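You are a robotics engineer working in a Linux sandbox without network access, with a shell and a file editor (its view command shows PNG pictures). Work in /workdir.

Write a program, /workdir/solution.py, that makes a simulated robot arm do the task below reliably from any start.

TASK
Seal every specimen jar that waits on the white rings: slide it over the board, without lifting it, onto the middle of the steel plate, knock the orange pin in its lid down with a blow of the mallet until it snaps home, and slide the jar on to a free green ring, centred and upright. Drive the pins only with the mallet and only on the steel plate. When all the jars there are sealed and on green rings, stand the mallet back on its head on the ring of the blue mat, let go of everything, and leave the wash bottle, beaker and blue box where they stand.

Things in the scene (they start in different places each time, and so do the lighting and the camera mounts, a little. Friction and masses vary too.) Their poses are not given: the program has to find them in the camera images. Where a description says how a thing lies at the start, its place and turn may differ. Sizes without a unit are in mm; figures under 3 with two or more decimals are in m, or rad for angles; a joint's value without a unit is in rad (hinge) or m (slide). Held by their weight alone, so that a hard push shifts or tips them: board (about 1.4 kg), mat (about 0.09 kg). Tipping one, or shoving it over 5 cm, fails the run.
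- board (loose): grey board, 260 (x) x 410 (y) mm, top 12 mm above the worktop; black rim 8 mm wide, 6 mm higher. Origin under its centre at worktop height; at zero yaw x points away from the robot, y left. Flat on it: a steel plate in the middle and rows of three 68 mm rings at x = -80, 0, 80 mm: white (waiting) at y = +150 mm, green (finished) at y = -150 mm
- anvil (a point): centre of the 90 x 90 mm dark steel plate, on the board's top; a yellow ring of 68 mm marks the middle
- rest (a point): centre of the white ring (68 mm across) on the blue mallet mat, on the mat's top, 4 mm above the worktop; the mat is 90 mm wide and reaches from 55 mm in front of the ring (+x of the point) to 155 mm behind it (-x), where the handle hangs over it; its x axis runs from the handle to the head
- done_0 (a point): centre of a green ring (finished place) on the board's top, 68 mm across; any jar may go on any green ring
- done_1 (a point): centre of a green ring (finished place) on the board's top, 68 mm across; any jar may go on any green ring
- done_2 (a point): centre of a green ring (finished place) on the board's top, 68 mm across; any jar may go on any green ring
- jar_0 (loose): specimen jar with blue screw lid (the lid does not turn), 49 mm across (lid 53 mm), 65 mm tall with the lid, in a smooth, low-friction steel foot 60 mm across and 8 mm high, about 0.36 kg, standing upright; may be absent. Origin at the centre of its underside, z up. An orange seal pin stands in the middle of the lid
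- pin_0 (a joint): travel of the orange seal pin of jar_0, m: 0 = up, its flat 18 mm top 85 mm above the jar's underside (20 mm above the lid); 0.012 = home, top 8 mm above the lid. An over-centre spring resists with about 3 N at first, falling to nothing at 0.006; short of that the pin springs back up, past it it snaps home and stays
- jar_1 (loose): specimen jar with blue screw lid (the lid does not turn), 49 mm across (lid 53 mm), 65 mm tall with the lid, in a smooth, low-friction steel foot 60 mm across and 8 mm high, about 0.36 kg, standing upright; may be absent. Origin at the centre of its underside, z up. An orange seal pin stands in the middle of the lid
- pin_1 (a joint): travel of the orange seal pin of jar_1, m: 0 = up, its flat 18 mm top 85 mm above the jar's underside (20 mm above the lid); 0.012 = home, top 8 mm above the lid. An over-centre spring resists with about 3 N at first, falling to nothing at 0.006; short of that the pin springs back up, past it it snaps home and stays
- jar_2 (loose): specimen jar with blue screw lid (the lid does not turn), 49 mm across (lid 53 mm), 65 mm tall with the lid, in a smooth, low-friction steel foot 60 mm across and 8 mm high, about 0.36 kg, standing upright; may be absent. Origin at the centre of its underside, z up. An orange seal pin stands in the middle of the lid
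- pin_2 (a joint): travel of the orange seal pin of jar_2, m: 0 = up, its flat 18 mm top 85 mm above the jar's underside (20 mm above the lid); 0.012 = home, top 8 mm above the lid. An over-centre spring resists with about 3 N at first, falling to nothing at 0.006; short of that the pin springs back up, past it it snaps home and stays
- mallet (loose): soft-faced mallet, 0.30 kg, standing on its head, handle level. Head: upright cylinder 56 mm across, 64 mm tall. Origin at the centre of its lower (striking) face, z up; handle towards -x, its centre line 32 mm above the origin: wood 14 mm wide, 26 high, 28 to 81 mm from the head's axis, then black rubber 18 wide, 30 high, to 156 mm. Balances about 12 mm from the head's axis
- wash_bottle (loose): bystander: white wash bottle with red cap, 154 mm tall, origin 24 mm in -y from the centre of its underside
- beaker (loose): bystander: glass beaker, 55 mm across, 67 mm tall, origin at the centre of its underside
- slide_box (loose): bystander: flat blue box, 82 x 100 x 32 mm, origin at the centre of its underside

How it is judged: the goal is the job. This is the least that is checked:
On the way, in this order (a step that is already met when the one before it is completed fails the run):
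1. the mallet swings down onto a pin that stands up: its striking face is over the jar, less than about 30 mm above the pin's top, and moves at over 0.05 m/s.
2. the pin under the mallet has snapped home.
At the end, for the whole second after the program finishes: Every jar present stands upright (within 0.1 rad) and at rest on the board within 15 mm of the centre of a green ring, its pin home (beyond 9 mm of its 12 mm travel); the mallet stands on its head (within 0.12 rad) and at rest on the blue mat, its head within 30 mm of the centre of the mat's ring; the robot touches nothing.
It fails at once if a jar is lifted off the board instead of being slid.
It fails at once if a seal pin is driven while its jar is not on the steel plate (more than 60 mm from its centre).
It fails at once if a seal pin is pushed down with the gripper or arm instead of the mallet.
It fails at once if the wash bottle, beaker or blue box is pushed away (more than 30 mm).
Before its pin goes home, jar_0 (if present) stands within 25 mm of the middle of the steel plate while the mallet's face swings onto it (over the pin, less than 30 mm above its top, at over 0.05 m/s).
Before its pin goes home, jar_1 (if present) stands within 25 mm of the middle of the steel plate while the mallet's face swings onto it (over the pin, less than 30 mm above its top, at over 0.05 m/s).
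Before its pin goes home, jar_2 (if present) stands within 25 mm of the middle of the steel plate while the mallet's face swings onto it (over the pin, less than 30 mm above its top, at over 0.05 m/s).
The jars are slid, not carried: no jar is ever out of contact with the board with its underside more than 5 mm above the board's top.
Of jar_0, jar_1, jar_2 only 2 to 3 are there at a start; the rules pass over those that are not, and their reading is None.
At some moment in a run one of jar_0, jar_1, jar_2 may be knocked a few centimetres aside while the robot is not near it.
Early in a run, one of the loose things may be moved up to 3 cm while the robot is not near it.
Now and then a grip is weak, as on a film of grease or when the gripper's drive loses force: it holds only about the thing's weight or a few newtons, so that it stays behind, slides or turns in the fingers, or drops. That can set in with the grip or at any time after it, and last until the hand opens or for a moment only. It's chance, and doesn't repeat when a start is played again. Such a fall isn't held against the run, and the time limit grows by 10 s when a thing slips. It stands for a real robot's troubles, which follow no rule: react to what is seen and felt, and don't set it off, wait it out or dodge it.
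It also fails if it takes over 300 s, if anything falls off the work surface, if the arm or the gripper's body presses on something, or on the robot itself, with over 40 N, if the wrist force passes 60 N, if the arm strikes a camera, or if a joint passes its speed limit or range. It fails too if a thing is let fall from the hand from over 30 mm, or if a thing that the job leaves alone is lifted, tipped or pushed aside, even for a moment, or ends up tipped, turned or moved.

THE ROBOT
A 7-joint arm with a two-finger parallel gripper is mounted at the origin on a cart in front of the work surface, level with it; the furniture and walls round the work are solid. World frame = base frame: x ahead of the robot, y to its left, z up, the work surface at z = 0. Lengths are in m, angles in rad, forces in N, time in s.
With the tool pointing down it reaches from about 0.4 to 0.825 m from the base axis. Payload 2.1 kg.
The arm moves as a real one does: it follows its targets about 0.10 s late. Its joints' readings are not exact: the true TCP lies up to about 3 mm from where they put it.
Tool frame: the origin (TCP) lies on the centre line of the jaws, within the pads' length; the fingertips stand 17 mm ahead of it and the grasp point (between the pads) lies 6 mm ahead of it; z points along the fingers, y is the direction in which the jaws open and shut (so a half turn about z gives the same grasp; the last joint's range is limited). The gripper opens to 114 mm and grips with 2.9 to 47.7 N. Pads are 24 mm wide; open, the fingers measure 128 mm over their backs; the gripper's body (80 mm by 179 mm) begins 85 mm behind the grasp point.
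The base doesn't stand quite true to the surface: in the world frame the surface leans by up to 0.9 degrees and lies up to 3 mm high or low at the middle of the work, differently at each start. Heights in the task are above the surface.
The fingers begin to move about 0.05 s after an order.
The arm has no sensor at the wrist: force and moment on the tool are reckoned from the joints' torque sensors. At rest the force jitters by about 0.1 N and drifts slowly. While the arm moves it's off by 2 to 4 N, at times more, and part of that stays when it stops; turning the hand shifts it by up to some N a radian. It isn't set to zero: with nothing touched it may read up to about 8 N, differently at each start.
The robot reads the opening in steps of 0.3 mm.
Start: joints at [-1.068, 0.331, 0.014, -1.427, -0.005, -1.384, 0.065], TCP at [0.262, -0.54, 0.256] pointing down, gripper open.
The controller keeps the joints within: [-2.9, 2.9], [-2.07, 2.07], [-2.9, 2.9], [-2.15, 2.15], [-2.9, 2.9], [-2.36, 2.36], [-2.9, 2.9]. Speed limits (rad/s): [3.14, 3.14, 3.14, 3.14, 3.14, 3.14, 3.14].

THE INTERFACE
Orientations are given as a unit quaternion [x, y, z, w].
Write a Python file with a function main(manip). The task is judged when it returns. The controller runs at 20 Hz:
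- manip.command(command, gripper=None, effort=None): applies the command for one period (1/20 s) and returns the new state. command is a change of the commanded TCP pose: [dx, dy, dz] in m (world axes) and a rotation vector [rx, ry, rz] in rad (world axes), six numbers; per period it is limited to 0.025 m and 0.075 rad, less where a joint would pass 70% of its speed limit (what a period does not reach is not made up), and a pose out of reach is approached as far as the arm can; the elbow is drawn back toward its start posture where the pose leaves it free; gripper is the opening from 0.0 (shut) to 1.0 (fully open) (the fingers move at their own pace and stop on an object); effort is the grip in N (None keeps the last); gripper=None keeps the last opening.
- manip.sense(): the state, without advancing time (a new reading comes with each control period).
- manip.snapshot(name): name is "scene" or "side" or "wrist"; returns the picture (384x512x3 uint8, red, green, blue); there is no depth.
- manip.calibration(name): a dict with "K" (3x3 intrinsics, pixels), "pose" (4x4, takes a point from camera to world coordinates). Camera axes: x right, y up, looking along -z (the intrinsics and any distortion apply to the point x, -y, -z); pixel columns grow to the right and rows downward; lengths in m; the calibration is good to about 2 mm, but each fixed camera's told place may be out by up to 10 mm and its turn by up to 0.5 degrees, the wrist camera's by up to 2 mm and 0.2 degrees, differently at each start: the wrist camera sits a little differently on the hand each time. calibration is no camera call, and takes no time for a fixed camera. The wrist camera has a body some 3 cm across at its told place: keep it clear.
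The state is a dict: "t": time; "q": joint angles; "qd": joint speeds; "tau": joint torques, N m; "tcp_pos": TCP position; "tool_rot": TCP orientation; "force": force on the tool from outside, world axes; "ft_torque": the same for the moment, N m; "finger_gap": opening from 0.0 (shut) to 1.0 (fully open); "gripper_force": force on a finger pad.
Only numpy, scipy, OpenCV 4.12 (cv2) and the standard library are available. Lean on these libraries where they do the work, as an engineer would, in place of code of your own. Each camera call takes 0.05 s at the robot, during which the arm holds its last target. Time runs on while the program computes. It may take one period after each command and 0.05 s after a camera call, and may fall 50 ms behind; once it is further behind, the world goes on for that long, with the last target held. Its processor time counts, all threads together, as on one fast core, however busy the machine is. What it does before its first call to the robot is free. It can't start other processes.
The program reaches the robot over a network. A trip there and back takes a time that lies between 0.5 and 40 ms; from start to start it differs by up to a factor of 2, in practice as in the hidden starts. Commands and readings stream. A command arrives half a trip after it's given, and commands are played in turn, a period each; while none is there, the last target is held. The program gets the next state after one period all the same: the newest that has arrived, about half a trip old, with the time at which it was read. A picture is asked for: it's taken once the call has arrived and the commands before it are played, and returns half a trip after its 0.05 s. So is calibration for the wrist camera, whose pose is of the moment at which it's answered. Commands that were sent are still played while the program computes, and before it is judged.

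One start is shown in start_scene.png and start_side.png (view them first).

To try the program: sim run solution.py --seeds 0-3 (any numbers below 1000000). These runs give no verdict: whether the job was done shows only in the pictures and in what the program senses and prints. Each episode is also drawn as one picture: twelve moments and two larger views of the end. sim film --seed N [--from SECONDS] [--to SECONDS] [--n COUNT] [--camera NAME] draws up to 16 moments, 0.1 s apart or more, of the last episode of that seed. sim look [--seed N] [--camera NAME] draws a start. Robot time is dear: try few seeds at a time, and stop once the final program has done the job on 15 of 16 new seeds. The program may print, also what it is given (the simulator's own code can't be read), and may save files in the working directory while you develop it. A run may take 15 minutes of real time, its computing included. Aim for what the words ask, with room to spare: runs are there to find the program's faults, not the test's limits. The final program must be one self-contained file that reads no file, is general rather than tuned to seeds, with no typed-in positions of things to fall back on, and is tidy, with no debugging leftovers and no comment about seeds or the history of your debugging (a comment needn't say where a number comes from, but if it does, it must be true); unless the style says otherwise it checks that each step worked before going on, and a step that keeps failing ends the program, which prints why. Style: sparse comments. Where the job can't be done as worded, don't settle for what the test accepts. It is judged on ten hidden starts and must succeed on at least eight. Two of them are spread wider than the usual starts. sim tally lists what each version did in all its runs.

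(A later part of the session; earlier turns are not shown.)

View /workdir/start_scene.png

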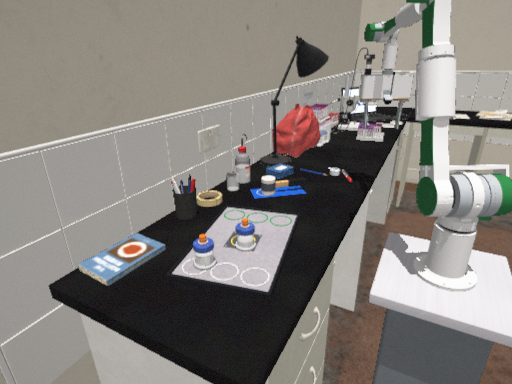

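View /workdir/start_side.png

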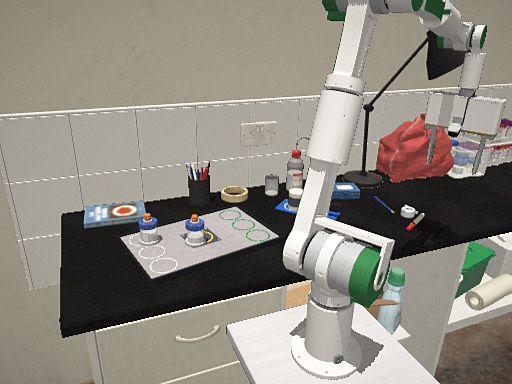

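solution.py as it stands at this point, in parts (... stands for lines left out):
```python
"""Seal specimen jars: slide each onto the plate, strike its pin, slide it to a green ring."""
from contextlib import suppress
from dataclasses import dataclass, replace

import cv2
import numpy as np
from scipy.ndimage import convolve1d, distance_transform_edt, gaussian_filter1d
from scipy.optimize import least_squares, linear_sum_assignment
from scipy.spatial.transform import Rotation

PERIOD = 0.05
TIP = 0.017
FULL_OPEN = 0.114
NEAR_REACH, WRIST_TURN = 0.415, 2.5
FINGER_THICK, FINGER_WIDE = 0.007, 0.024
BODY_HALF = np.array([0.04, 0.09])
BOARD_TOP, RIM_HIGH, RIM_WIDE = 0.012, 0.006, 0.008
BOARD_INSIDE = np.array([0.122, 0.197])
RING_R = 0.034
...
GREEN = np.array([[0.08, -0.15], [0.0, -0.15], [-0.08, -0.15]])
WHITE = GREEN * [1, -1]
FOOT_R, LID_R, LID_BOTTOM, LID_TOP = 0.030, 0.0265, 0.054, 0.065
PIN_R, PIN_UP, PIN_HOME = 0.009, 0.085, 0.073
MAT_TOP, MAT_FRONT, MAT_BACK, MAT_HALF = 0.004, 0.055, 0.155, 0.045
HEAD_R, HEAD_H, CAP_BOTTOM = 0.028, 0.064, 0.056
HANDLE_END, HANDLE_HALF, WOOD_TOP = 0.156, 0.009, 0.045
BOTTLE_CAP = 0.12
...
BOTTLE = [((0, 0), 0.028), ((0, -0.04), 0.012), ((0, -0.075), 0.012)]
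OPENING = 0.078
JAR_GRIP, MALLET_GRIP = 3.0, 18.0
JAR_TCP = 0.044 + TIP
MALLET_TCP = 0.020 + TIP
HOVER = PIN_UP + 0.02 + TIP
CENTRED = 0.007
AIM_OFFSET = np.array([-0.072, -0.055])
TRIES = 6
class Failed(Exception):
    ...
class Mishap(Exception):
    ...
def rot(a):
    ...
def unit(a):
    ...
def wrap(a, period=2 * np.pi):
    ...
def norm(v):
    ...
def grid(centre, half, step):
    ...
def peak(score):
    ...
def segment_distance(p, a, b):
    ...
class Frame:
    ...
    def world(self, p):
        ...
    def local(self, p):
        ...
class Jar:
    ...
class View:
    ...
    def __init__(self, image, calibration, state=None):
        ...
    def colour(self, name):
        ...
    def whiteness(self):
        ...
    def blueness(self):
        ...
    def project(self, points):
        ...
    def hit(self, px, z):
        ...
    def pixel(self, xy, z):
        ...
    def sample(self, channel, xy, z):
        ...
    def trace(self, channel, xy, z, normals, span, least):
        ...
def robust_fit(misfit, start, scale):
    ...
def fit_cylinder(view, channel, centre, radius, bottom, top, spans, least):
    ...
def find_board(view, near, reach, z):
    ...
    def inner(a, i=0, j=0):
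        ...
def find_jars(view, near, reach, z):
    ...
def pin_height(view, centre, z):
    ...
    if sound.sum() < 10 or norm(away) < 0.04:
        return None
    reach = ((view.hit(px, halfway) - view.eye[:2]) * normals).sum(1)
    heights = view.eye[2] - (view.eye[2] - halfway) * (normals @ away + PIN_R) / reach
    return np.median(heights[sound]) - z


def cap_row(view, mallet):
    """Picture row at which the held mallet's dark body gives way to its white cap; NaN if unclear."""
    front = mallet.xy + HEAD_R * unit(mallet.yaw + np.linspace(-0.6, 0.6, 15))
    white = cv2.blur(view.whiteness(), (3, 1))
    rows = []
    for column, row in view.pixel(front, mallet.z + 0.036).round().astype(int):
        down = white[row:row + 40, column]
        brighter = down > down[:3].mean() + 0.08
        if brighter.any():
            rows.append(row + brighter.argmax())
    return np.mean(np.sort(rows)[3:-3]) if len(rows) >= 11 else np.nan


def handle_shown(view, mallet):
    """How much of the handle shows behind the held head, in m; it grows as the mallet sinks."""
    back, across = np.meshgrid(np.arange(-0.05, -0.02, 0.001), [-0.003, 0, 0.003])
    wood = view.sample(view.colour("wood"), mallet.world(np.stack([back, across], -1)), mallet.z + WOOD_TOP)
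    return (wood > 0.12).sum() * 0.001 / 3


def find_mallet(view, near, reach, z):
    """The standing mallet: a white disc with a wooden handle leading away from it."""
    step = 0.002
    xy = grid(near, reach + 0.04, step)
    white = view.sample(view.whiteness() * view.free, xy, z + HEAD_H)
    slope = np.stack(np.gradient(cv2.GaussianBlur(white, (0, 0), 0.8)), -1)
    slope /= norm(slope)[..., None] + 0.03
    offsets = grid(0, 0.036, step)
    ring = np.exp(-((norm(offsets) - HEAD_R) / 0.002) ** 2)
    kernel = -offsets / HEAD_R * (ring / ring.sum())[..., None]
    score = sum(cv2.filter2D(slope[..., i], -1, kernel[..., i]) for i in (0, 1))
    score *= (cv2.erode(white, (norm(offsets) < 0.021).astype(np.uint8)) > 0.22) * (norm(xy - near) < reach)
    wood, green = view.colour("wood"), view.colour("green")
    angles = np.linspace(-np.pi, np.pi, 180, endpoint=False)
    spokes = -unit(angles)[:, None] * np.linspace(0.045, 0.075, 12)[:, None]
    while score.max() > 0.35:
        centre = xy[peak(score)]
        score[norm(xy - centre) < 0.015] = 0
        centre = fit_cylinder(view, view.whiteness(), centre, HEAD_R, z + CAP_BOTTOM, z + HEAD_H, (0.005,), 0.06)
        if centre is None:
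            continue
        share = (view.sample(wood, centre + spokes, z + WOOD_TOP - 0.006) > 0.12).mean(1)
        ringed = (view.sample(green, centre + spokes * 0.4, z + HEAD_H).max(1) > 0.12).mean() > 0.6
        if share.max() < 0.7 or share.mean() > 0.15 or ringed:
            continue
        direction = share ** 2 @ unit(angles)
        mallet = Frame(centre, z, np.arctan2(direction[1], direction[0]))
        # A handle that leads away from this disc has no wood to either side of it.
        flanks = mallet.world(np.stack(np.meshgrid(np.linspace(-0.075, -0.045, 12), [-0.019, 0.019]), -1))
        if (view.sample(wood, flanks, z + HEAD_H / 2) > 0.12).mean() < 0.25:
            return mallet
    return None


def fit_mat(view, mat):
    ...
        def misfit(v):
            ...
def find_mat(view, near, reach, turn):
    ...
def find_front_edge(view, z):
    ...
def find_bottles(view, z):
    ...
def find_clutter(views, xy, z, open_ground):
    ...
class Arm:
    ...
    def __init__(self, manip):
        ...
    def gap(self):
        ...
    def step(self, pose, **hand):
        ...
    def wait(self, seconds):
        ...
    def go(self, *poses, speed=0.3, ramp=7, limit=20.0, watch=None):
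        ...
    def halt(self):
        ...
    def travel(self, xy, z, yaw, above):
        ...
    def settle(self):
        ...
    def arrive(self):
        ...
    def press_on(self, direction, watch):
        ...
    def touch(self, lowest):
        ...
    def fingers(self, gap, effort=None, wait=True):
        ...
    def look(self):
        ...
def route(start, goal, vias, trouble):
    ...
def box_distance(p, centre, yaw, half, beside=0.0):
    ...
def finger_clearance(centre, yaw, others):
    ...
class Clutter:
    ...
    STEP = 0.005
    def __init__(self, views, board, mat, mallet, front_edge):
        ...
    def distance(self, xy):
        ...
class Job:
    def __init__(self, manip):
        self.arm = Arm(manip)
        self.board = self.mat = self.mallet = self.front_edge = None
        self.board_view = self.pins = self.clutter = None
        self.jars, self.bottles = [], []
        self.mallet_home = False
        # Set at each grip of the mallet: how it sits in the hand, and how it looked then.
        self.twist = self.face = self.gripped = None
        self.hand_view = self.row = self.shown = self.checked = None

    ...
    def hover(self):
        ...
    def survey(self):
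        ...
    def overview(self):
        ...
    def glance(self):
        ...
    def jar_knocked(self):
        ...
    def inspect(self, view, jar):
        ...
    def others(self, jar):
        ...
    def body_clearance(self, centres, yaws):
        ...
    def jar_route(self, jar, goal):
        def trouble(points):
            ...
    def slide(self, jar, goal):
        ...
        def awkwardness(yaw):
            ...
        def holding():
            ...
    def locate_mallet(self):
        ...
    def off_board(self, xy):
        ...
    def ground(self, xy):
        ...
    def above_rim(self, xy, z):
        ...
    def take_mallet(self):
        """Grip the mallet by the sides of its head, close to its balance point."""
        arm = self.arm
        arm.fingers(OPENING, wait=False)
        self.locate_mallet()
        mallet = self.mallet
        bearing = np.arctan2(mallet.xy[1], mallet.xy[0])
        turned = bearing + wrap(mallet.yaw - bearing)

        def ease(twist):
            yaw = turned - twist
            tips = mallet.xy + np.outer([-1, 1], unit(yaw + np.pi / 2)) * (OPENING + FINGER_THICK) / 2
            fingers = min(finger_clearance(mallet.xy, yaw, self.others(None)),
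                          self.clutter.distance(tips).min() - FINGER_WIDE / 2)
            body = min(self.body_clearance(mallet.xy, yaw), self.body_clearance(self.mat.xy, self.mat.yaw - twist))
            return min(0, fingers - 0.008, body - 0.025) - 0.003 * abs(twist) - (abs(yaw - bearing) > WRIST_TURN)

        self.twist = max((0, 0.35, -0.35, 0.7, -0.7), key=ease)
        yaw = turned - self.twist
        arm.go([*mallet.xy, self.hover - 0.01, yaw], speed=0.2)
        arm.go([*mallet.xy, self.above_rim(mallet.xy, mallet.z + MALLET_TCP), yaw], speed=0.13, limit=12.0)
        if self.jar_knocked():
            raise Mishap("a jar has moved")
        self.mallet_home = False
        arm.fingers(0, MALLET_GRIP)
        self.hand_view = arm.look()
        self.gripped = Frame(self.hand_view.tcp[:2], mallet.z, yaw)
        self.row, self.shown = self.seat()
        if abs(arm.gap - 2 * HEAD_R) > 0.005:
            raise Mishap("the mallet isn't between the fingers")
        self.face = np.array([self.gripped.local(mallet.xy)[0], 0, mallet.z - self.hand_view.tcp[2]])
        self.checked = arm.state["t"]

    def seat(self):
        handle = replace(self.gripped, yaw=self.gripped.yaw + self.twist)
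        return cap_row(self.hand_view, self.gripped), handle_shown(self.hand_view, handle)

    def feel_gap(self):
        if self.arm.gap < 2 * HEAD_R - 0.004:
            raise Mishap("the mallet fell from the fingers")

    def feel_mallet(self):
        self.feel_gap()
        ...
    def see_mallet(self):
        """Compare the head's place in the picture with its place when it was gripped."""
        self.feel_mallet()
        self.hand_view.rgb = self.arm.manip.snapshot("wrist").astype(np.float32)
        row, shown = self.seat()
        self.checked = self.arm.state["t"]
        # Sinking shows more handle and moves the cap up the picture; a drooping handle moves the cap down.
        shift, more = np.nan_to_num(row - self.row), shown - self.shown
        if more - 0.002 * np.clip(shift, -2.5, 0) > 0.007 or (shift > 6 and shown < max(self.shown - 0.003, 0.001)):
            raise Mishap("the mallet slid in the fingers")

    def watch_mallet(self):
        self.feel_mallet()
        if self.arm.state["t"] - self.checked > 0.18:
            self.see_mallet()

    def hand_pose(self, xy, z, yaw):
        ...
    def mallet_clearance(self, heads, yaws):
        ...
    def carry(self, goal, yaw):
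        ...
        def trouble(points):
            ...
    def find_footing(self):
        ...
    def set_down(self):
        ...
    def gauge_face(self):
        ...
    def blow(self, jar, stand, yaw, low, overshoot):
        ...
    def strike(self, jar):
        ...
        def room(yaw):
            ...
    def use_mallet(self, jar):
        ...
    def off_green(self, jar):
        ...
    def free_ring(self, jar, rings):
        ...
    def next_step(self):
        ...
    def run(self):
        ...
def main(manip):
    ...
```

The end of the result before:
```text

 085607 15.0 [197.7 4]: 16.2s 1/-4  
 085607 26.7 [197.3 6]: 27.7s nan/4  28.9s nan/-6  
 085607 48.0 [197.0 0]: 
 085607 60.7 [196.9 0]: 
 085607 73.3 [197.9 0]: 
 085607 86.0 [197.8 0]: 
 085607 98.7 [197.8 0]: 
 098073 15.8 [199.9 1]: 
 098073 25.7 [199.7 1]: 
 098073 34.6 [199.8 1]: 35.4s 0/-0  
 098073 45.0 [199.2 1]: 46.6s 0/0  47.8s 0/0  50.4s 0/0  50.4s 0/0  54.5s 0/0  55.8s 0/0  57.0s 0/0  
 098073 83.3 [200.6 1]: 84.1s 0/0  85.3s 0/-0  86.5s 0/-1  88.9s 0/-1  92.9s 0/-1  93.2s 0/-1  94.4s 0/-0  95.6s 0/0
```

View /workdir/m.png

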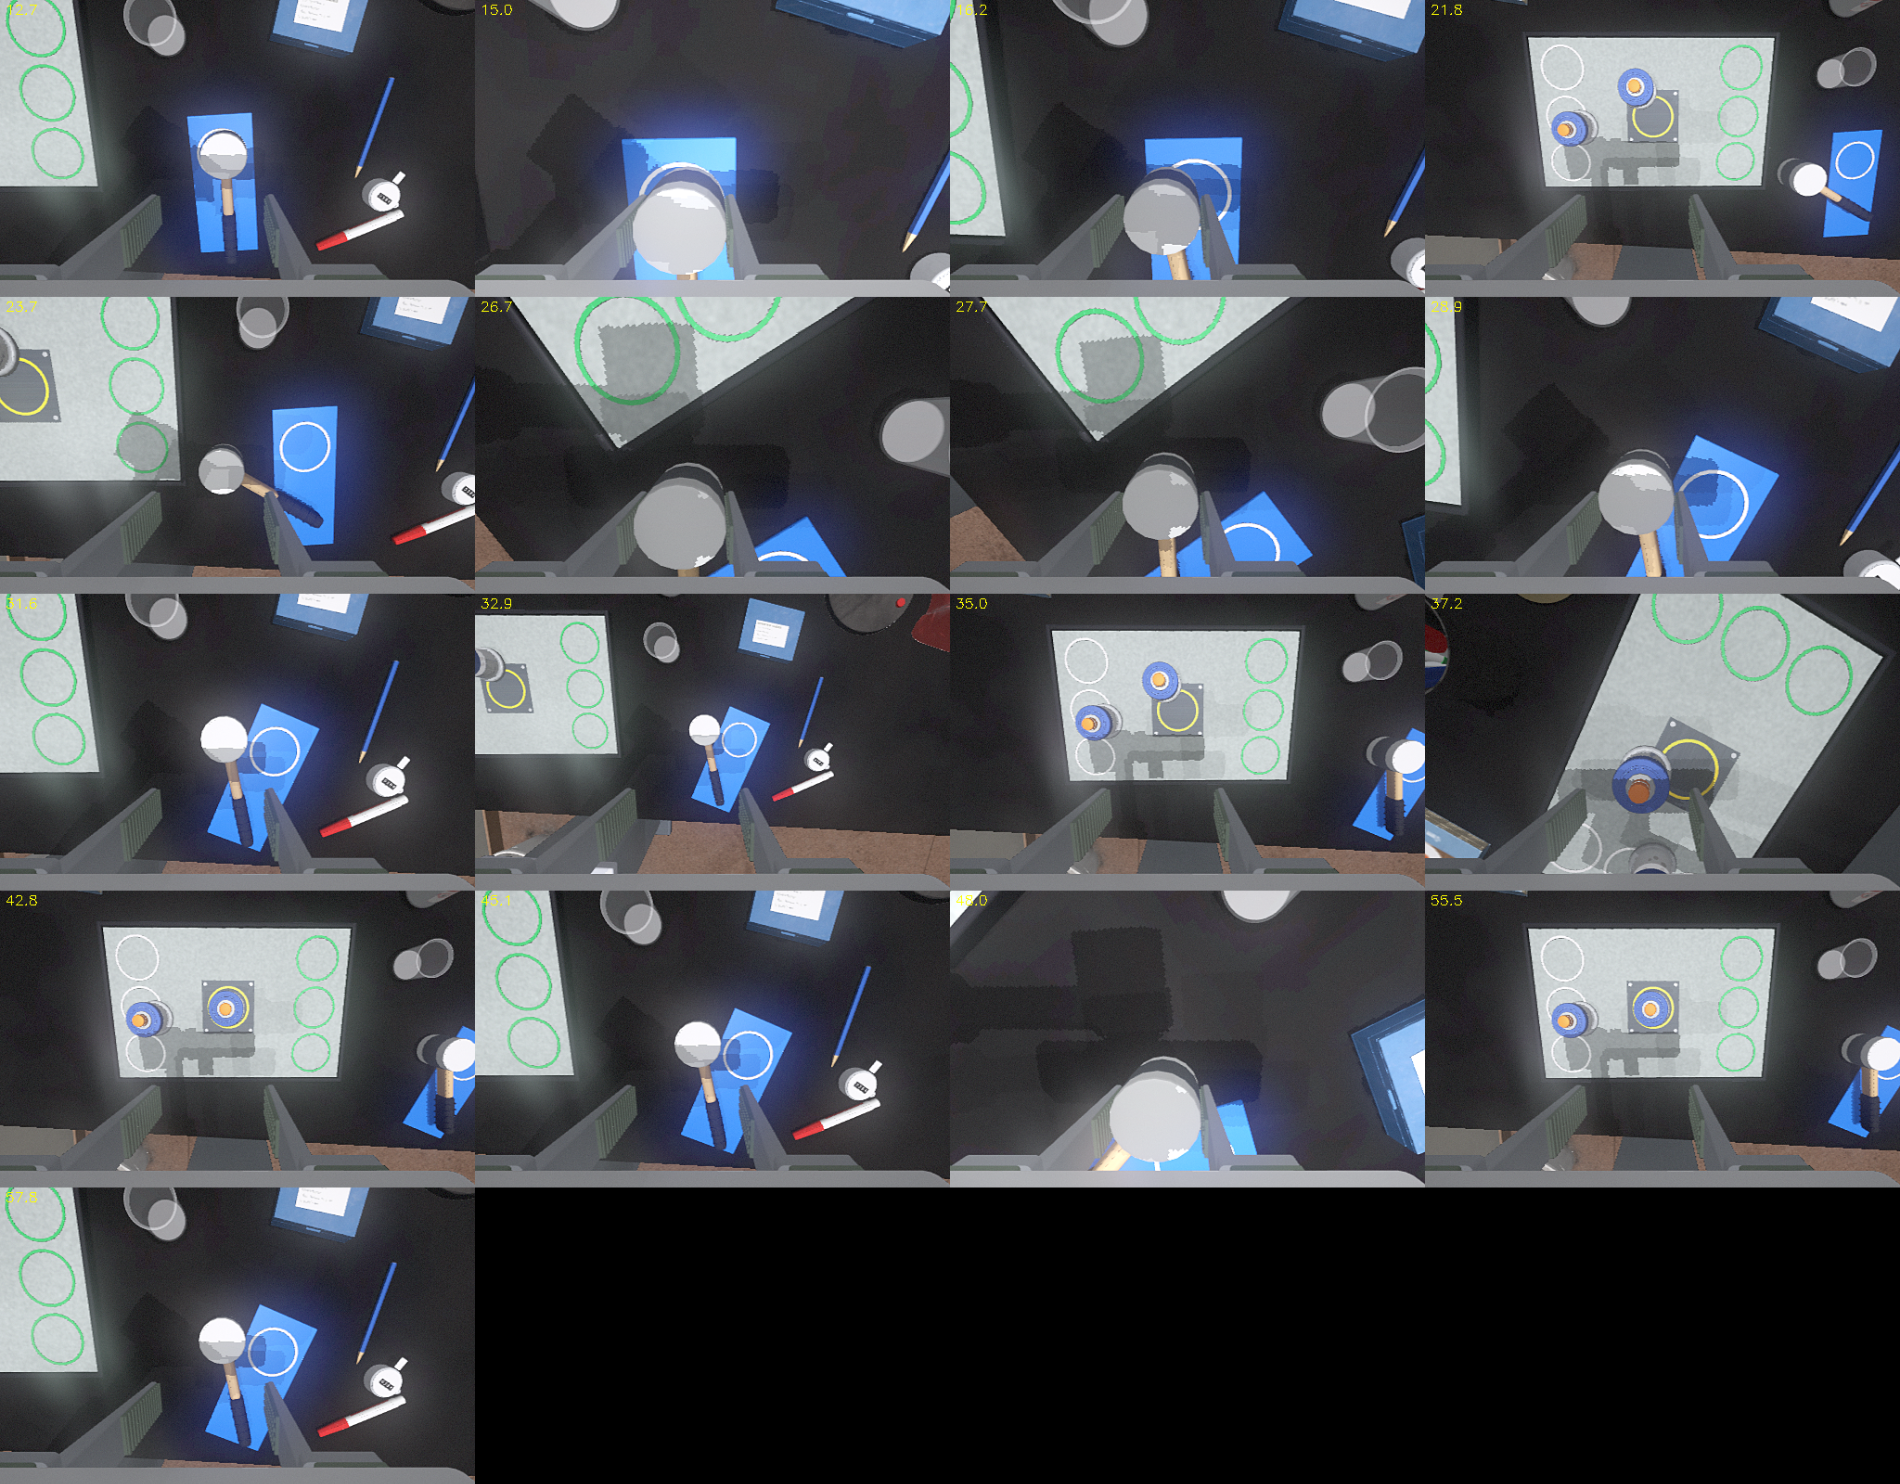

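```bash
cd /workdir && cat > t16.py <<'EOF'
from solution import *
import pickle,sys,glob,time
class Seat:
    def __init__(s,view,head):
        s.sh=np.stack(np.meshgrid(np.arange(-.024,.0161,.001),np.arange(-.008,.0081,.001),np.arange(-.042,.0091,.003),indexing='ij'),-1).reshape(-1,3)
        a=np.linspace(0,2*np.pi,48,endpoint=False); n=unit(a+head.yaw)
        c=head.world(s.sh[:,:2])
        h=head.z+np.where(n@(head.xy-view.eye[:2])>0,HEAD_H,CAP_BOTTOM)+s.sh[:,2:]
        s.px=view.pixel(c[:,None]+HEAD_R*n,h).astype(np.float32)
        m=s.px[len(s.px)//2]; t=np.roll(m,1,0)-np.roll(m,-1,0); s.t=t/norm(t)[:,None]
    def score(s,im):
        L=cv2.GaussianBlur(np.log(im.astype(np.float32)+20),(0,0),1.0)
        gx,gy=cv2.Sobel(L,-1,1,0)/8,cv2.Sobel(L,-1,0,1)/8
        J=np.dstack([(gx*gx-gy*gy).mean(2),2*(gx*gy).mean(2)]); m=(gx*gx+gy*gy).mean(2)
        J/=(m+0.012**2)[...,None]
        v=cv2.remap(J,s.px,None,cv2.INTER_LINEAR)
        w=-np.c_[s.t[:,0]**2-s.t[:,1]**2,2*s.t[:,0]*s.t[:,1]]
        return v.reshape(len(v),-1)@w.ravel().astype(np.float32)/len(w)
if __name__=='__main__':
  ims=[]
  for f in sorted(glob.glob('d/r_*.pkl')):
    k=f[4:10]
    if sys.argv[1:] and k not in sys.argv[1:]: continue
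    S,P=pickle.load(open(f,'rb')); ref=None
    for n,im,cal,s in P:
        if cal is not None and s['gripper_force']<8: ref=None; continue
        if ref is None:
            if cal is None: continue
            ref=View(im,cal,s); a=Rotation.from_quat(s['tool_rot']).apply([1,0,0]); g=Frame(ref.tcp[:2],ref.tcp[2]-MALLET_TCP,np.arctan2(a[1],a[0]))
            t0=time.time(); st=Seat(ref,g); t1=time.time(); sc=st.score(im); t2=time.time(); b0=sc.argmax(); near=(norm(st.sh[:,:2]-st.sh[b0,:2])<.0035)&(abs(st.sh[:,2]-st.sh[b0,2])<.004)
            print('\n',k,'%.1f'%s['t'],(st.sh[b0]*1e3).round().astype(int),'%.2f/%.2f'%(sc[b0],sc[~near].max()),end=': '); continue
        sc=st.score(im); b=sc.argmax()
        print('%.2f'%(sc[near].max()-sc[~near].max()), '' if near[b] else '<%.1fs %s %.2f>'%(s['t'],((st.sh[b]-st.sh[b0])*1e3).round().astype(int),sc[b]),end='')
  print(t1-t0,t2-t1)
EOF
python3 t16.py
```

```text

 085607 15.0 [ 2  0 -3] 0.87/0.85: -0.65 <16.2s [ -7   0 -33] 0.93>
 085607 26.7 [ 3  0 -3] 0.96/0.85: -0.66 <27.7s [  0   1 -36] 0.95>-0.74 <28.9s [  3   1 -39] 0.94>
 085607 48.0 [ 2  0 -6] 0.90/0.78: 
 085607 60.7 [ 2  0 -6] 0.92/0.79: 
 085607 73.3 [ 2  0 -6] 0.91/0.77: 
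 085607 86.0 [ 2  0 -6] 0.89/0.77: 
 085607 98.7 [ 2  0 -6] 0.88/0.78: 
 095793 16.2 [ 0  1 -3] 0.87/0.84: 0.06 
 095793 25.6 [ 0  1 -6] 0.92/0.86: 0.06 -0.06 <27.6s [ 0  0 -6] 0.93>
 095793 44.0 [-5  3 -9] 0.88/0.88: -0.02 <44.5s [ 5 -2  6] 0.89>-0.02 <45.7s [ 5 -2  6] 0.91>
 095793 53.7 [ 0  1 -6] 0.94/0.88: 
 095793 63.5 [ 0  1 -6] 0.94/0.88: 0.02 
 095793 72.4 [-5  3 -9] 0.80/0.74: -0.00 <73.3s [ 4 -2  3] 0.78>-0.01 <74.7s [ 5 -2  6] 0.91>-0.03 <76.4s [ 5 -2  6] 0.91>-0.01 <79.1s [ 5 -2  6] 0.91>-0.03 <80.4s [ 5 -2  6] 0.91>0.03 
 095793 89.3 [-5  3 -9] 0.78/0.76: 0.03 -0.17 <91.4s [-1 -2 -9] 0.93>
 095793 117.2 [1 1 0] 0.88/0.87: 0.03 0.02 -0.04 <120.2s [-5  2 -6] 0.81>0.00 -0.00 <123.3s [-5  2 -6] 0.89>-0.02 <126.0s [-5  2 -6] 0.90>-0.01 <127.3s [-5  2 -6] 0.89>-0.01 <128.1s [-5  2 -6] 0.85>-0.06 <129.3s [-1  0 -6] 0.89>-0.46 <130.5s [ -4   0 -15] 0.92>
 098073 15.8 [ 1  2 -3] 0.85/0.83: 
 098073 25.7 [2 1 0] 0.88/0.83: 
 098073 34.6 [ 0  2 -3] 0.84/0.81: 0.06 
 098073 45.0 [ 1  2 -3] 0.90/0.83: 0.11 0.06 0.09 0.10 0.08 0.09 0.09 
 098073 83.3 [ 0  2 -3] 0.89/0.80: 0.10 0.11 0.08 0.09 0.07 0.06 0.07 0.08 
 098189 16.8 [1 0 0] 0.94/0.80: 0.11 0.15 0.13 0.11 0.11 0.12 0.12 0.12 0.15 0.14 
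 098189 66.1 [ 2 -1  3] 0.85/0.73: 0.14 0.16 
 098189 77.7 [-1  0 -9] 0.92/0.84: 
 098189 86.9 [ 0 -1 -6] 0.94/0.84: 0.07 0.04 0.06 
 098189 97.2 [ 1 -1 -3] 0.96/0.87: 0.08 0.10 0.12 0.13 
 098189 119.0 [ 2 -1  3] 0.90/0.77: 0.12 0.14 0.11 0.09 0.11 
 098189 134.5 [ 0  0 -6] 0.95/0.88: 0.06 0.07 0.07 
 098189 145.8 [ 1  0 -6] 0.91/0.85: 0.05 0.07 0.11 
 098309 14.8 [3 1 0] 0.89/0.84: 0.07 0.05 0.08 0.07 0.04 0.02 0.07 0.08 0.10 0.07 0.09 0.07 0.06 0.08 0.13 0.09 0.08 0.07 0.06 0.06 0.07 0.08 0.06 0.09 0.07 0.06 0.10 
 098309 52.5 [2 0 0] 0.86/0.79: 0.08 0.09 0.09 0.05 0.05 0.02 0.05 0.05 0.08 0.07 0.04 0.09 0.09 0.04 0.16 0.09 0.07 0.06 0.09 0.08 0.06 0.05 0.02 0.05 0.06 0.08 0.06 
 099934 25.1 [0 1 0] 0.92/0.67: 0.28 0.13 0.14 0.14 0.15 0.15 0.16 0.14 0.17 
 099934 66.0 [1 1 0] 0.87/0.73: 0.16 0.13 0.09 0.08 0.07 0.09 0.07 0.12 0.11 0.15 
 099934 107.2 [1 1 0] 0.89/0.70: 0.17 0.16 0.16 0.12 0.11 0.11 0.12 0.09 0.12 0.16 0.15 
 102768 16.8 [0 1 0] 0.91/0.82: 0.09 0.12 0.03 0.05 0.06 0.07 0.04 0.06 0.16 
 102768 55.5 [1 0 3] 0.92/0.75: 0.12 0.05 0.08 0.06 0.07 0.09 0.12 
 102885 15.1 [-1  1  3] 0.83/0.65: 0.16 0.18 0.15 0.16 0.20 0.18 0.17 0.15 0.13 0.16 0.18 0.16 0.17 0.15 0.19 0.19 0.12 0.16 0.13 0.18 0.19 
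 102885 59.0 [3 0 3] 0.88/0.65: 0.25 0.22 0.22 0.22 0.19 0.21 0.21 0.18 0.20 0.24 0.23 0.22 0.17 0.21 0.21 0.22 0.25 
 102885 94.6 [0 0 6] 0.81/0.60: 0.21 0.21 0.19 0.22 0.21 0.22 0.24 0.26 0.20 0.22 0.24 0.23 0.24 0.27 0.23 0.21 0.21 0.19 
 104802 16.4 [-3  1 -6] 0.89/0.89: -0.00 <17.5s [ 5 -2  6] 0.89>-0.06 <18.7s [ 5 -1  0] 0.92>
 104802 25.8 [ 1  0 -6] 0.91/0.87: 0.05 
 104802 34.0 [-3  1 -9] 0.91/0.91: -0.36 <35.4s [ 4 -1 -9] 0.90>
 104802 43.0 [-4  2 -9] 0.84/0.83: -0.05 <44.5s [ 5 -2  3] 0.91>0.01 -0.00 <50.8s [ 6 -2  3] 0.87>-0.01 <51.0s [ 6 -2  3] 0.88>-0.02 <52.2s [ 6 -2  3] 0.87>-0.02 <53.4s [ 6 -2  3] 0.89>0.03 
 104802 80.9 [-4  2 -9] 0.89/0.87: -0.00 <82.2s [ 5 -2  6] 0.90>0.05 -0.44 <84.6s [ 6 -2 -9] 0.89>-0.42 <86.5s [ 6 -2 -9] 0.89>-0.38 <90.4s [ 5 -2 -9] 0.88>-0.44 <90.6s [ 5 -2 -9] 0.88>-0.42 <91.8s [ 6 -2 -9] 0.88>-0.40 <93.0s [ 6 -2 -9] 0.95>-0.42 <94.2s [ 5 -2 -9] 0.91>
 104802 120.0 [-3  1 -6] 0.90/0.90: 
 104802 130.1 [-5  2 -9] 0.89/0.88: -0.01 <131.3s [ 5 -2  6] 0.89>-0.02 <132.5s [ 5 -2  6] 0.90>0.01 -0.02 <135.9s [ 5 -2  6] 0.88>-0.00 <136.6s [ 5 -2  6] 0.88>0.01 0.02 
 104802 147.7 [-4  1 -9] 0.91/0.86: 0.01 
 104802 156.9 [-4  2 -9] 0.90/0.87: 0.01 -0.01 <158.8s [ 5 -2  6] 0.91>-0.00 <160.0s [ 5 -2  6] 0.89>
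 105751 14.6 [ 1  0 -3] 0.92/0.85: 0.10 0.08 0.06 0.08 0.06 0.08 0.11 0.10 0.08 0.08 0.09 0.10 0.08 0.11 0.09 0.09 0.10 0.08 0.04 0.12 0.07 0.09 0.09 0.09 0.08 0.08 
 105751 52.0 [2 0 0] 0.94/0.72: 0.21 0.23 0.23 0.24 0.16 0.20 0.18 0.17 0.18 0.16 0.17 0.18 
 105751 64.0 [ 1  0 -3] 0.87/0.69: 0.18 0.16 0.15 0.20 0.14 0.16 0.22 0.19 0.20 
 105751 84.4 [1 0 0] 0.92/0.74: 0.19 0.19 0.19 0.20 0.19 0.15 0.16 0.15 0.15 0.14 0.13 0.15 0.16 0.16 0.13 0.11 0.14 0.16 0.15 0.16 0.13 0.17 0.18 0.18 0.17 0.19 
 120483 15.7 [ 0  1 -3] 0.85/0.81: 0.09 
 120483 24.6 [ 0  1 -6] 0.87/0.76: 
 120483 33.3 [1 2 0] 0.88/0.75: 0.02 0.01 0.12 
 121305 14.5 [-3  2 -6] 0.88/0.87: 0.02 0.01 -0.02 <15.6s [ 4 -1  3] 0.91>0.02 0.01 0.04 0.04 0.02 0.03 0.03 0.02 0.03 0.02 0.02 0.01 0.01 0.03 0.01 0.02 0.02 0.02 0.01 -0.00 <25.0s [ 4 -1  3] 0.90>0.01 0.01 
 121305 50.3 [-5  2 -9] 0.89/0.89: -0.01 <50.9s [ 5 -1  6] 0.90>-0.02 <51.2s [ 5 -1  6] 0.90>-0.02 <51.5s [ 5 -1  6] 0.90>0.02 0.02 0.00 0.00 0.01 -0.01 <53.4s [ 5 -1  6] 0.91>-0.01 <54.4s [ 5 -2  6] 0.85>-0.03 <55.1s [ 5 -1  6] 0.90>-0.02 <55.1s [ 5 -1  6] 0.89>0.02 0.06 -0.00 <57.7s [ 5 -2  6] 0.90>-0.01 <59.0s [ 5 -1  6] 0.91>-0.01 <59.0s [ 5 -1  6] 0.90>0.01 0.01 0.02 0.01 0.01 -0.01 <60.8s [ 5 -1  6] 0.91>-0.01 <61.1s [ 5 -1  6] 0.89>-0.01 <61.5s [ 5 -1  6] 0.89>
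 121305 85.8 [2 1 0] 0.88/0.88: 0.02 -0.01 <86.6s [-6  1 -6] 0.89>0.02 -0.02 <87.2s [-5  1 -6] 0.91>-0.03 <87.5s [-5  1 -6] 0.91>-0.02 <87.8s [-6  1 -6] 0.91>-0.02 <88.1s [-5  1 -6] 0.91>0.00 -0.00 <88.8s [-5  1 -6] 0.91>-0.01 <89.9s [-6  1 -6] 0.86>-0.01 <90.6s [-6  1 -6] 0.90>-0.00 <90.6s [-6  1 -6] 0.89>-0.03 <91.4s [-5  1 -6] 0.91>-0.07 <92.2s [-6  1 -6] 0.87>-0.02 <93.2s [-5  1 -6] 0.91>-0.01 <94.5s [-5  1 -6] 0.91>-0.02 <94.5s [-5  1 -6] 0.91>-0.01 <94.8s [-5  1 -6] 0.90>-0.02 <95.1s [-6  1 -6] 0.91>-0.03 <95.4s [-5  1 -6] 0.91>-0.02 <95.7s [-5  1 -6] 0.91>-0.02 <96.0s [-6  1 -6] 0.90>0.00 0.01 0.03 
 123471 17.8 [ 1  1 -3] 0.90/0.86: 
 129837 15.0 [ 0  2 -3] 0.88/0.87: 0.04 0.04 0.05 0.04 0.03 0.01 -0.03 <17.3s [-5  2 -6] 0.81>-0.03 <17.6s [-6  2 -6] 0.82>-0.07 <17.9s [-6  2 -6] 0.86>-0.03 <18.2s [-6  2 -6] 0.87>0.02 0.03 0.01 -0.00 <20.6s [-6  2 -6] 0.87>0.00 -0.02 <21.4s [-6  2 -6] 0.87>-0.01 <22.2s [-6  2 -6] 0.86>0.01 0.02 0.02 -0.00 <24.9s [-4  1 -3] 0.87>0.00 -0.03 <25.5s [-5  2 -6] 0.84>-0.03 <25.8s [-5  2 -6] 0.82>0.02 0.01 0.02 0.04 0.04 0.04 0.03 
 129837 60.8 [ 0  2 -3] 0.87/0.86: 0.01 0.00 0.03 0.03 0.01 0.01 -0.01 <63.1s [-5  2 -6] 0.85>0.01 -0.07 <63.7s [-4  1 -3] 0.84>-0.00 <64.0s [-4  1 -3] 0.84>0.00 0.01 -0.01 <65.7s [-6  2 -6] 0.86>0.00 0.00 0.02 -0.03 <68.0s [-4  1 -3] 0.85>-0.00 <69.0s [-6  2 -6] 0.88>0.01 0.02 -0.03 <70.7s [-6  2 -6] 0.88>-0.02 <71.0s [-6  2 -6] 0.87>-0.01 <71.3s [-6  2 -6] 0.82>-0.03 <71.6s [-6  2 -6] 0.83>-0.02 <71.9s [-5  2 -6] 0.86>0.01 0.03 0.02 0.04 0.04 0.04 0.027699947357177734 0.015457630157470703
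```

```bash
cd /workdir && cat > t17.py <<'EOF'
from t16 import *
for f in sorted(glob.glob('d/r_*.pkl')):
    k=f[4:10]
    S,P=pickle.load(open(f,'rb')); ref=None
    for n,im,cal,s in P:
        if cal is not None and s['gripper_force']<8: ref=None; continue
        if ref is None:
            if cal is None: continue
            ref=View(im,cal,s); a=Rotation.from_quat(s['tool_rot']).apply([1,0,0]); g=Frame(ref.tcp[:2],ref.tcp[2]-MALLET_TCP,np.arctan2(a[1],a[0]))
            st=Seat(ref,g); sc=st.score(im); near=sc>sc.max()-.12; b0=sc.argmax(); top=sc.max()
            print('\n',k,'%.1f'%s['t'],'%.2f'%top,near.sum(),(st.sh[near].min(0)*1e3).round(),(st.sh[near].max(0)*1e3).round(),end=': '); continue
        sc=st.score(im); b=sc.argmax(); d=sc.max()-sc[near].max()
        if d>0.005 or sc[near].max()<top-.1: print('<%.1fs %s d%.2f abs%.2f>'%(s['t'],(st.sh[b]*1e3).round().astype(int),d,sc[near].max()),end='')
S,P=pickle.load(open('d/r_085607.pkl','rb'))
V={round(s['t'],1):View(im,cal,s) for n,im,cal,s in P if cal is not None}
print(sorted(V))
v=V[min(V)]; b=find_board(v,v.eye[:2],.3,.012); z=b.z-.008
m=find_mallet(v,v.eye[:2],.5,z); mat=find_mat(v,m,.07,np.pi); print(mat)
for t in sorted(V):
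    if 12<t<46:
        m=find_mallet(V[t],mat.xy,.2,z); t0=time.time(); a=find_mat(V[t],mat,.045,.5); t1=time.time(); print(t,m,a,find_mat(V[t],mat,.06,1.0),t1-t0,time.time()-t1)
EOF
python3 t17.py | sed -E 's/Frame\(xy=array//g; s/np.float64//g; s/([0-9]\.[0-9]{3})[0-9]+/\1/g'
```

```text

 085607 15.0 0.87 14 [-3. -1. -9.] [5. 2. 3.]: <16.2s [ -5   0 -36] d0.68 abs0.25>
 085607 26.7 0.96 11 [ -4.  -1. -12.] [5. 2. 0.]: <27.7s [  3   1 -39] d0.80 abs0.16><28.9s [  6   1 -42] d0.81 abs0.13>
 085607 48.0 0.90 7 [ 1. -1. -6.] [ 4.  1. -3.]: 
 085607 60.7 0.92 6 [ 2. -1. -6.] [ 4.  0. -3.]: 
 085607 73.3 0.91 6 [ 2. -1. -6.] [ 4.  0. -3.]: 
 085607 86.0 0.89 6 [ 2. -1. -6.] [ 4.  0. -3.]: 
 085607 98.7 0.88 10 [ -3.  -1. -12.] [ 4.  2. -3.]: 
 095793 16.2 0.87 16 [-6.  0. -9.] [2. 4. 0.]: <17.4s [ 2  1 -3] d0.03 abs0.90>
 095793 25.6 0.92 17 [ -5.   0. -12.] [4. 4. 0.]: <27.6s [  0   1 -12] d0.45 abs0.48>
 095793 44.0 0.88 19 [ -7.   0. -12.] [2. 4. 0.]: 
 095793 53.7 0.94 14 [ -5.   0. -12.] [ 2.  4. -3.]: 
 095793 63.5 0.94 13 [ -5.   0. -12.] [ 2.  4. -3.]: 
 095793 72.4 0.80 10 [ -7.   1. -12.] [ 1.  4. -3.]: 
 095793 89.3 0.78 12 [ -7.   1. -12.] [ 1.  4. -3.]: <91.4s [ -6   1 -18] d0.54 abs0.39>
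 095793 117.2 0.88 19 [-6.  0. -9.] [3. 4. 3.]: <129.3s [ 0  1 -6] d0.20 abs0.69><130.5s [ -3   1 -15] d0.57 abs0.35>
 098073 15.8 0.85 26 [ -6.   0. -12.] [3. 4. 0.]: 
 098073 25.7 0.88 12 [-4.  0. -9.] [2. 4. 0.]: 
 098073 34.6 0.84 17 [-5.  0. -9.] [2. 4. 0.]: 
 098073 45.0 0.90 11 [-4.  0. -9.] [3. 4. 0.]: 
 098073 83.3 0.89 11 [-5.  0. -9.] [2. 3. 0.]: 
 098189 16.8 0.94 5 [ 1. -1.  0.] [3. 0. 3.]: 
 098189 66.1 0.85 13 [ 0. -2.  0.] [4. 0. 6.]: 
 098189 77.7 0.92 12 [ -7.  -2. -18.] [ 2.  2. -6.]: 
 098189 86.9 0.94 8 [ -7.  -1. -15.] [ 1.  2. -3.]: 
 098189 97.2 0.96 6 [ -6.  -1. -12.] [ 1.  2. -3.]: 
 098189 119.0 0.90 10 [ 0. -2.  0.] [3. 0. 3.]: 
 098189 134.5 0.95 9 [ -6.  -1. -12.] [ 2.  2. -3.]: 
 098189 145.8 0.91 15 [ -6.  -2. -15.] [ 3.  2. -3.]: 
 098309 14.8 0.89 17 [-4. -1. -9.] [5. 2. 3.]: 
 098309 52.5 0.86 17 [-4. -1. -6.] [5. 3. 6.]: 
 099934 25.1 0.92 5 [0. 0. 0.] [2. 1. 3.]: <27.9s [0 1 0] d0.00 abs0.81>
 099934 66.0 0.87 7 [ 0. -1. -3.] [3. 1. 3.]: 
 099934 107.2 0.89 4 [ 1. -1.  0.] [3. 1. 3.]: 
 102768 16.8 0.91 13 [-5. -1. -6.] [4. 3. 6.]: 
 102768 55.5 0.92 7 [0. 0. 0.] [3. 1. 6.]: 
 102885 15.1 0.83 6 [-2.  0.  3.] [1. 1. 6.]: 
 102885 59.0 0.88 6 [2. 0. 0.] [5. 1. 6.]: 
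 102885 94.6 0.81 6 [-2.  0.  3.] [1. 1. 6.]: 
 104802 16.4 0.89 21 [-6. -2. -9.] [4. 3. 3.]: <18.7s [ 2  0 -6] d0.39 abs0.53>
 104802 25.8 0.91 20 [ -5.  -2. -15.] [4. 2. 0.]: 
 104802 34.0 0.91 17 [ -5.  -2. -12.] [4. 2. 0.]: <35.4s [  1   0 -18] d0.44 abs0.46>
 104802 43.0 0.84 24 [ -6.  -2. -12.] [4. 3. 0.]: <44.5s [ 1  0 -6] d0.10 abs0.81><46.9s [ -4   2 -12] d0.11 abs0.79><50.8s [ 2  0 -6] d0.09 abs0.79><51.0s [ 2  0 -6] d0.08 abs0.80><52.2s [ 2  0 -6] d0.11 abs0.76><53.4s [ 2  0 -6] d0.09 abs0.80><54.6s [ -3   1 -12] d0.14 abs0.76>
 104802 80.9 0.89 20 [ -7.  -2. -12.] [3. 3. 0.]: <84.6s [  2   0 -18] d0.49 abs0.40><86.5s [  2   0 -18] d0.44 abs0.45><90.4s [  1   0 -18] d0.43 abs0.45><90.6s [  1   0 -18] d0.46 abs0.42><91.8s [  2   0 -18] d0.40 abs0.48><93.0s [  2   0 -18] d0.50 abs0.45><94.2s [  1   0 -18] d0.45 abs0.46>
 104802 120.0 0.90 16 [ -6.  -2. -12.] [3. 3. 0.]: 
 104802 130.1 0.89 20 [ -7.  -2. -12.] [2. 3. 0.]: 
 104802 147.7 0.91 16 [ -7.  -1. -12.] [ 1.  3. -3.]: 
 104802 156.9 0.90 18 [ -6.  -2. -12.] [3. 3. 0.]: 
 105751 14.6 0.92 7 [ 0. -1. -3.] [4. 0. 3.]: 
 105751 52.0 0.94 6 [ 0. -1. -3.] [4. 0. 3.]: 
 105751 64.0 0.87 9 [ 0. -1. -6.] [3. 0. 0.]: 
 105751 84.4 0.92 7 [ 1. -1.  0.] [3. 0. 3.]: 
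 120483 15.7 0.85 15 [-6. -1. -9.] [3. 3. 0.]: 
 120483 24.6 0.87 6 [ -6.   0. -12.] [ 2.  2. -3.]: 
 120483 33.3 0.88 7 [-1.  1. -3.] [1. 3. 0.]: <34.2s [-1  1 -3] d0.04 abs0.81><37.8s [1 0 0] d0.01 abs0.91>
 121305 14.5 0.88 20 [ -6.  -1. -12.] [3. 3. 0.]: 
 121305 50.3 0.89 17 [ -6.   0. -12.] [2. 3. 0.]: 
 121305 85.8 0.88 20 [-6.  0. -9.] [3. 3. 3.]: 
 123471 17.8 0.90 13 [ -6.   0. -12.] [3. 3. 0.]: 
 129837 15.0 0.88 15 [ -7.   0. -12.] [2. 4. 0.]: 
 129837 60.8 0.87 21 [ -7.   0. -12.] [2. 5. 0.]: [2.6, 4.4, 5.9, 10.4, 12.7, 15.0, 21.8, 23.7, 26.7, 31.6, 32.9, 35.0, 37.2, 42.8, 45.1, 48.0, 55.5, 57.8, 60.7, 68.1, 70.4, 73.3, 80.8, 83.1, 86.0, 93.5, 95.8, 98.7, 106.2]
([ 0.486, -0.355]), z=(-0.004), yaw=(0.131))
12.7 ([ 0.491, -0.361]), z=(0.001), yaw=(0.125)) ([ 0.484 , -0.356]), z=(-0.004), yaw=(0.132)) ([ 0.484 , -0.356]), z=(-0.004), yaw=(0.132)) 0.062 0.107
15.0 None None None 0.047 0.095
21.8 ([ 0.457, -0.239]), z=(0.001), yaw=(1.110)) ([ 0.487 , -0.355]), z=(-0.004), yaw=(0.133)) ([ 0.487 , -0.355]), z=(-0.004), yaw=(0.133)) 0.061 0.111
23.7 ([ 0.456, -0.243]), z=(0.001), yaw=(1.098)) ([ 0.485, -0.355]), z=(-0.004), yaw=(0.133)) ([ 0.485, -0.355]), z=(-0.004), yaw=(0.133)) 0.059 0.102
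26.7 None None None 0.046 0.090
31.6 None None None 0.047 0.091
32.9 ([ 0.491  , -0.358]), z=(0.001), yaw=(0.254)) None None 0.046 0.105
35.0 ([ 0.494, -0.345]), z=(0.001), yaw=(0.356)) None None 0.048 0.096
37.2 None None None 0.051 0.093
42.8 ([ 0.494, -0.345]), z=(0.001), yaw=(0.360)) None None 0.046 0.093
45.1 ([ 0.491, -0.359]), z=(0.001), yaw=(0.251)) None None 0.048 0.098
```

```bash
cd /workdir && cp solution.py old_57.py && cat ed.py && python3 - <<'EOF'
s=open('solution.py').read()
a=s.index('def cap_row('); b=s.index('def find_mallet(')
s=s[:a]+'''class Seat:
    """The held mallet's cap in the wrist picture, where it keeps its place unless the mallet slips."""
    SHIFTS = np.mgrid[-24:17, -8:9, -42:10:3].T / 1000

    def __init__(self, view, head):
        shifts = self.SHIFTS.reshape(-1, 3)
        normals = unit(np.linspace(0, 2 * np.pi, 48, endpoint=False))
        heights = head.z + np.where(normals @ (head.xy - view.eye[:2]) > 0, HEAD_H, CAP_BOTTOM) + shifts[:, 2:]
        self.outlines = view.pixel(head.world(shifts[:, :2])[:, None] + HEAD_R * normals, heights).astype(np.float32)
        outward = view.pixel(head.xy + HEAD_R * normals, head.z) - view.pixel(head.xy, head.z)
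        self.facing = unit(2 * np.arctan2(outward[:, 1], outward[:, 0])).ravel() / len(normals)
        score = self.match(view.rgb)
        self.seated = maximum_filter(score, 3) > score.max() - 0.12

    def match(self, image):
        """For each shift, how well edges of either polarity follow the outline; 1 at best."""
        light = cv2.GaussianBlur(np.log(image.astype(np.float32) + 20), (0, 0), 1.0)
        gx, gy = cv2.Sobel(light, -1, 1, 0), cv2.Sobel(light, -1, 0, 1)
        edges = np.dstack([(gx * gx - gy * gy).sum(2), 2 * (gx * gy).sum(2)])
        edges /= (gx * gx + gy * gy).sum(2, keepdims=True) + 0.028
        along = cv2.remap(edges, self.outlines, None, cv2.INTER_LINEAR)
        return (along.reshape(len(along), -1) @ self.facing).reshape(self.SHIFTS.shape[:3])

    def slipped(self, image):
        score = self.match(image)
        return score[self.seated].max() < max(score.max() - 0.2, 0.4)


'''+s[b:]
s=s.replace('distance_transform_edt, gaussian_filter1d','distance_transform_edt, gaussian_filter1d, maximum_filter')
s=s.replace('from dataclasses import dataclass, replace','from dataclasses import dataclass')
s=s.replace('''        self.twist = self.face = self.gripped = None
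        self.hand_view = self.row = self.shown = self.checked = None
''','''        self.twist = self.face = self.seat = self.checked = None
''')
a=s.index('        self.hand_view = arm.look()'); b=s.index('    def feel_gap(')
s=s[:a]+'''        if abs(arm.gap - 2 * HEAD_R) > 0.005:
            raise Mishap("the mallet isn't between the fingers")
        view = arm.look()
        gripped = Frame(view.tcp[:2], mallet.z, yaw)
        self.seat, self.checked = Seat(view, gripped), arm.state["t"]
        self.face = np.array([gripped.local(mallet.xy)[0], 0, mallet.z - view.tcp[2]])

'''+s[b:]
a=s.index('        """Compare the head\'s place in the picture'); b=s.index('    def watch_mallet(')
s=s[:a]+'''        self.feel_mallet()
        self.checked = self.arm.state["t"]
        if self.seat.slipped(self.arm.manip.snapshot("wrist")):
            raise Mishap("the mallet slid in the fingers")

'''+s[b:]
open('solution.py','w').write(s)
EOF
cat > t18.py <<'EOF'
from solution import *
import pickle,glob,time,sys
for f in sorted(glob.glob('d/r_*.pkl')):
    k=f[4:10]
    if sys.argv[1:] and k not in sys.argv[1:]: continue
    S,P=pickle.load(open(f,'rb')); ref=None; print('\n',k,end=' '); mx=0; mn=1; n_=0
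    for n,im,cal,s in P:
        if cal is not None and s['gripper_force']<8: ref=None; continue
        if ref is None:
            if cal is None: continue
            ref=View(im,cal,s); a=Rotation.from_quat(s['tool_rot']).apply([1,0,0]); g=Frame(ref.tcp[:2],ref.tcp[2]-MALLET_TCP,np.arctan2(a[1],a[0]))
            t0=time.process_time(); st=Seat(ref,g); t1=time.process_time(); continue
        t2=time.process_time(); sc=st.match(im); t3=time.process_time(); d=sc.max()-sc[st.seated].max()
        if st.slipped(im): print('<%.1fs %s d%.2f>'%(s['t'],(st.SHIFTS[peak(sc)]*1e3).round().astype(int),d),end='')
        else: mx=max(mx,d); mn=min(mn,sc[st.seated].max()); n_+=1
    print(' quiet n=%d dmax %.2f min %.2f'%(n_,mx,mn),end='')
print(t1-t0,t3-t2)
S,P=pickle.load(open('d/r_085607.pkl','rb'))
V={round(s['t'],1):View(im,cal,s) for n,im,cal,s in P if cal is not None}
v=V[31.6]; m=Frame(np.array([.491,-.359]),.001,.251)
print(v.sample(v.colour('wood'),m.world(np.c_[-np.linspace(.03,.08,12),np.zeros(12)][None]),.04).round(2))
for i in range(3): print(v.sample(v.rgb[...,i],m.world(np.c_[-np.linspace(.03,.08,12),np.zeros(12)][None]),.04).round())
v=V[45.1]
print(v.sample(v.colour('wood'),m.world(np.c_[-np.linspace(.03,.08,12),np.zeros(12)][None]),.04).round(2))
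print(find_mat(v,Frame(np.array([.486,-.355]),-.004,.13),.1,.8))
EOF
python3 t18.py
```

```text
s=open('solution.py').read()
def rep(a,b):
    global s
    assert s.count(a)==1,(s.count(a),a)
    s=s.replace(a,b)
def block(start,end,new):
    global s
    i=s.index(start); j=s.index(end,i); s=s[:i]+new+s[j:]
def save(): open('solution.py','w').write(s)

 082561  quiet n=0 dmax 0.00 min 1.00
 084419  quiet n=0 dmax 0.00 min 1.00
 085607 <16.2s [ -5   0 -36] d0.52><27.7s [  3   1 -39] d0.76><28.9s [  8   0 -39] d0.75> quiet n=0 dmax 0.00 min 1.00
 095793 <130.5s [ -3   1 -15] d0.41> quiet n=23 dmax 0.12 min 0.77
 098073  quiet n=16 dmax 0.00 min 0.86
 098189  quiet n=30 dmax 0.00 min 0.87
 098309  quiet n=54 dmax 0.00 min 0.85
 099540  quiet n=0 dmax 0.00 min 1.00
 099934  quiet n=30 dmax 0.00 min 0.81
 102768  quiet n=16 dmax 0.00 min 0.85
 102885  quiet n=56 dmax 0.00 min 0.80
 104802 <35.4s [  2   0 -18] d0.38><84.6s [ -3   2 -24] d0.44><86.5s [  2   0 -18] d0.43><90.4s [  1   0 -18] d0.37><90.6s [  1   0 -18] d0.39><91.8s [ -3   2 -24] d0.42><93.0s [  2   0 -18] d0.39><94.2s [  2   0 -18] d0.43> quiet n=23 dmax 0.00 min 0.86
 105751  quiet n=73 dmax 0.00 min 0.85
 109395  quiet n=0 dmax 0.00 min 1.00
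 110297  quiet n=0 dmax 0.00 min 1.00
 110581  quiet n=0 dmax 0.00 min 1.00
 120483  quiet n=4 dmax 0.00 min 0.87
 121305  quiet n=75 dmax 0.00 min 0.84
 123471  quiet n=0 dmax 0.00 min 1.00
 129837  quiet n=62 dmax 0.00 min 0.780.1882258369999903 0.057868374999998196
[[0.01 0.13 0.11 0.09 0.07 0.05 0.18 0.23 0.22 0.23 0.23 0.14]]
[[170. 154. 149. 151. 149. 146. 190. 214. 222. 220. 219. 204.]]
[[164. 135. 133. 134. 130. 127. 167. 186. 196. 193. 191. 178.]]
[[164. 126. 125. 129. 125. 124. 148. 161. 167. 165. 163. 152.]]
[[-0.06  0.19  0.19  0.14  0.21  0.23  0.23  0.23  0.23  0.22  0.23  0.2 ]]
Frame(xy=array([ 0.47141701, -0.42848273]), z=np.float64(-0.002711854949313446), yaw=np.float64(-0.3243586297556851))
```

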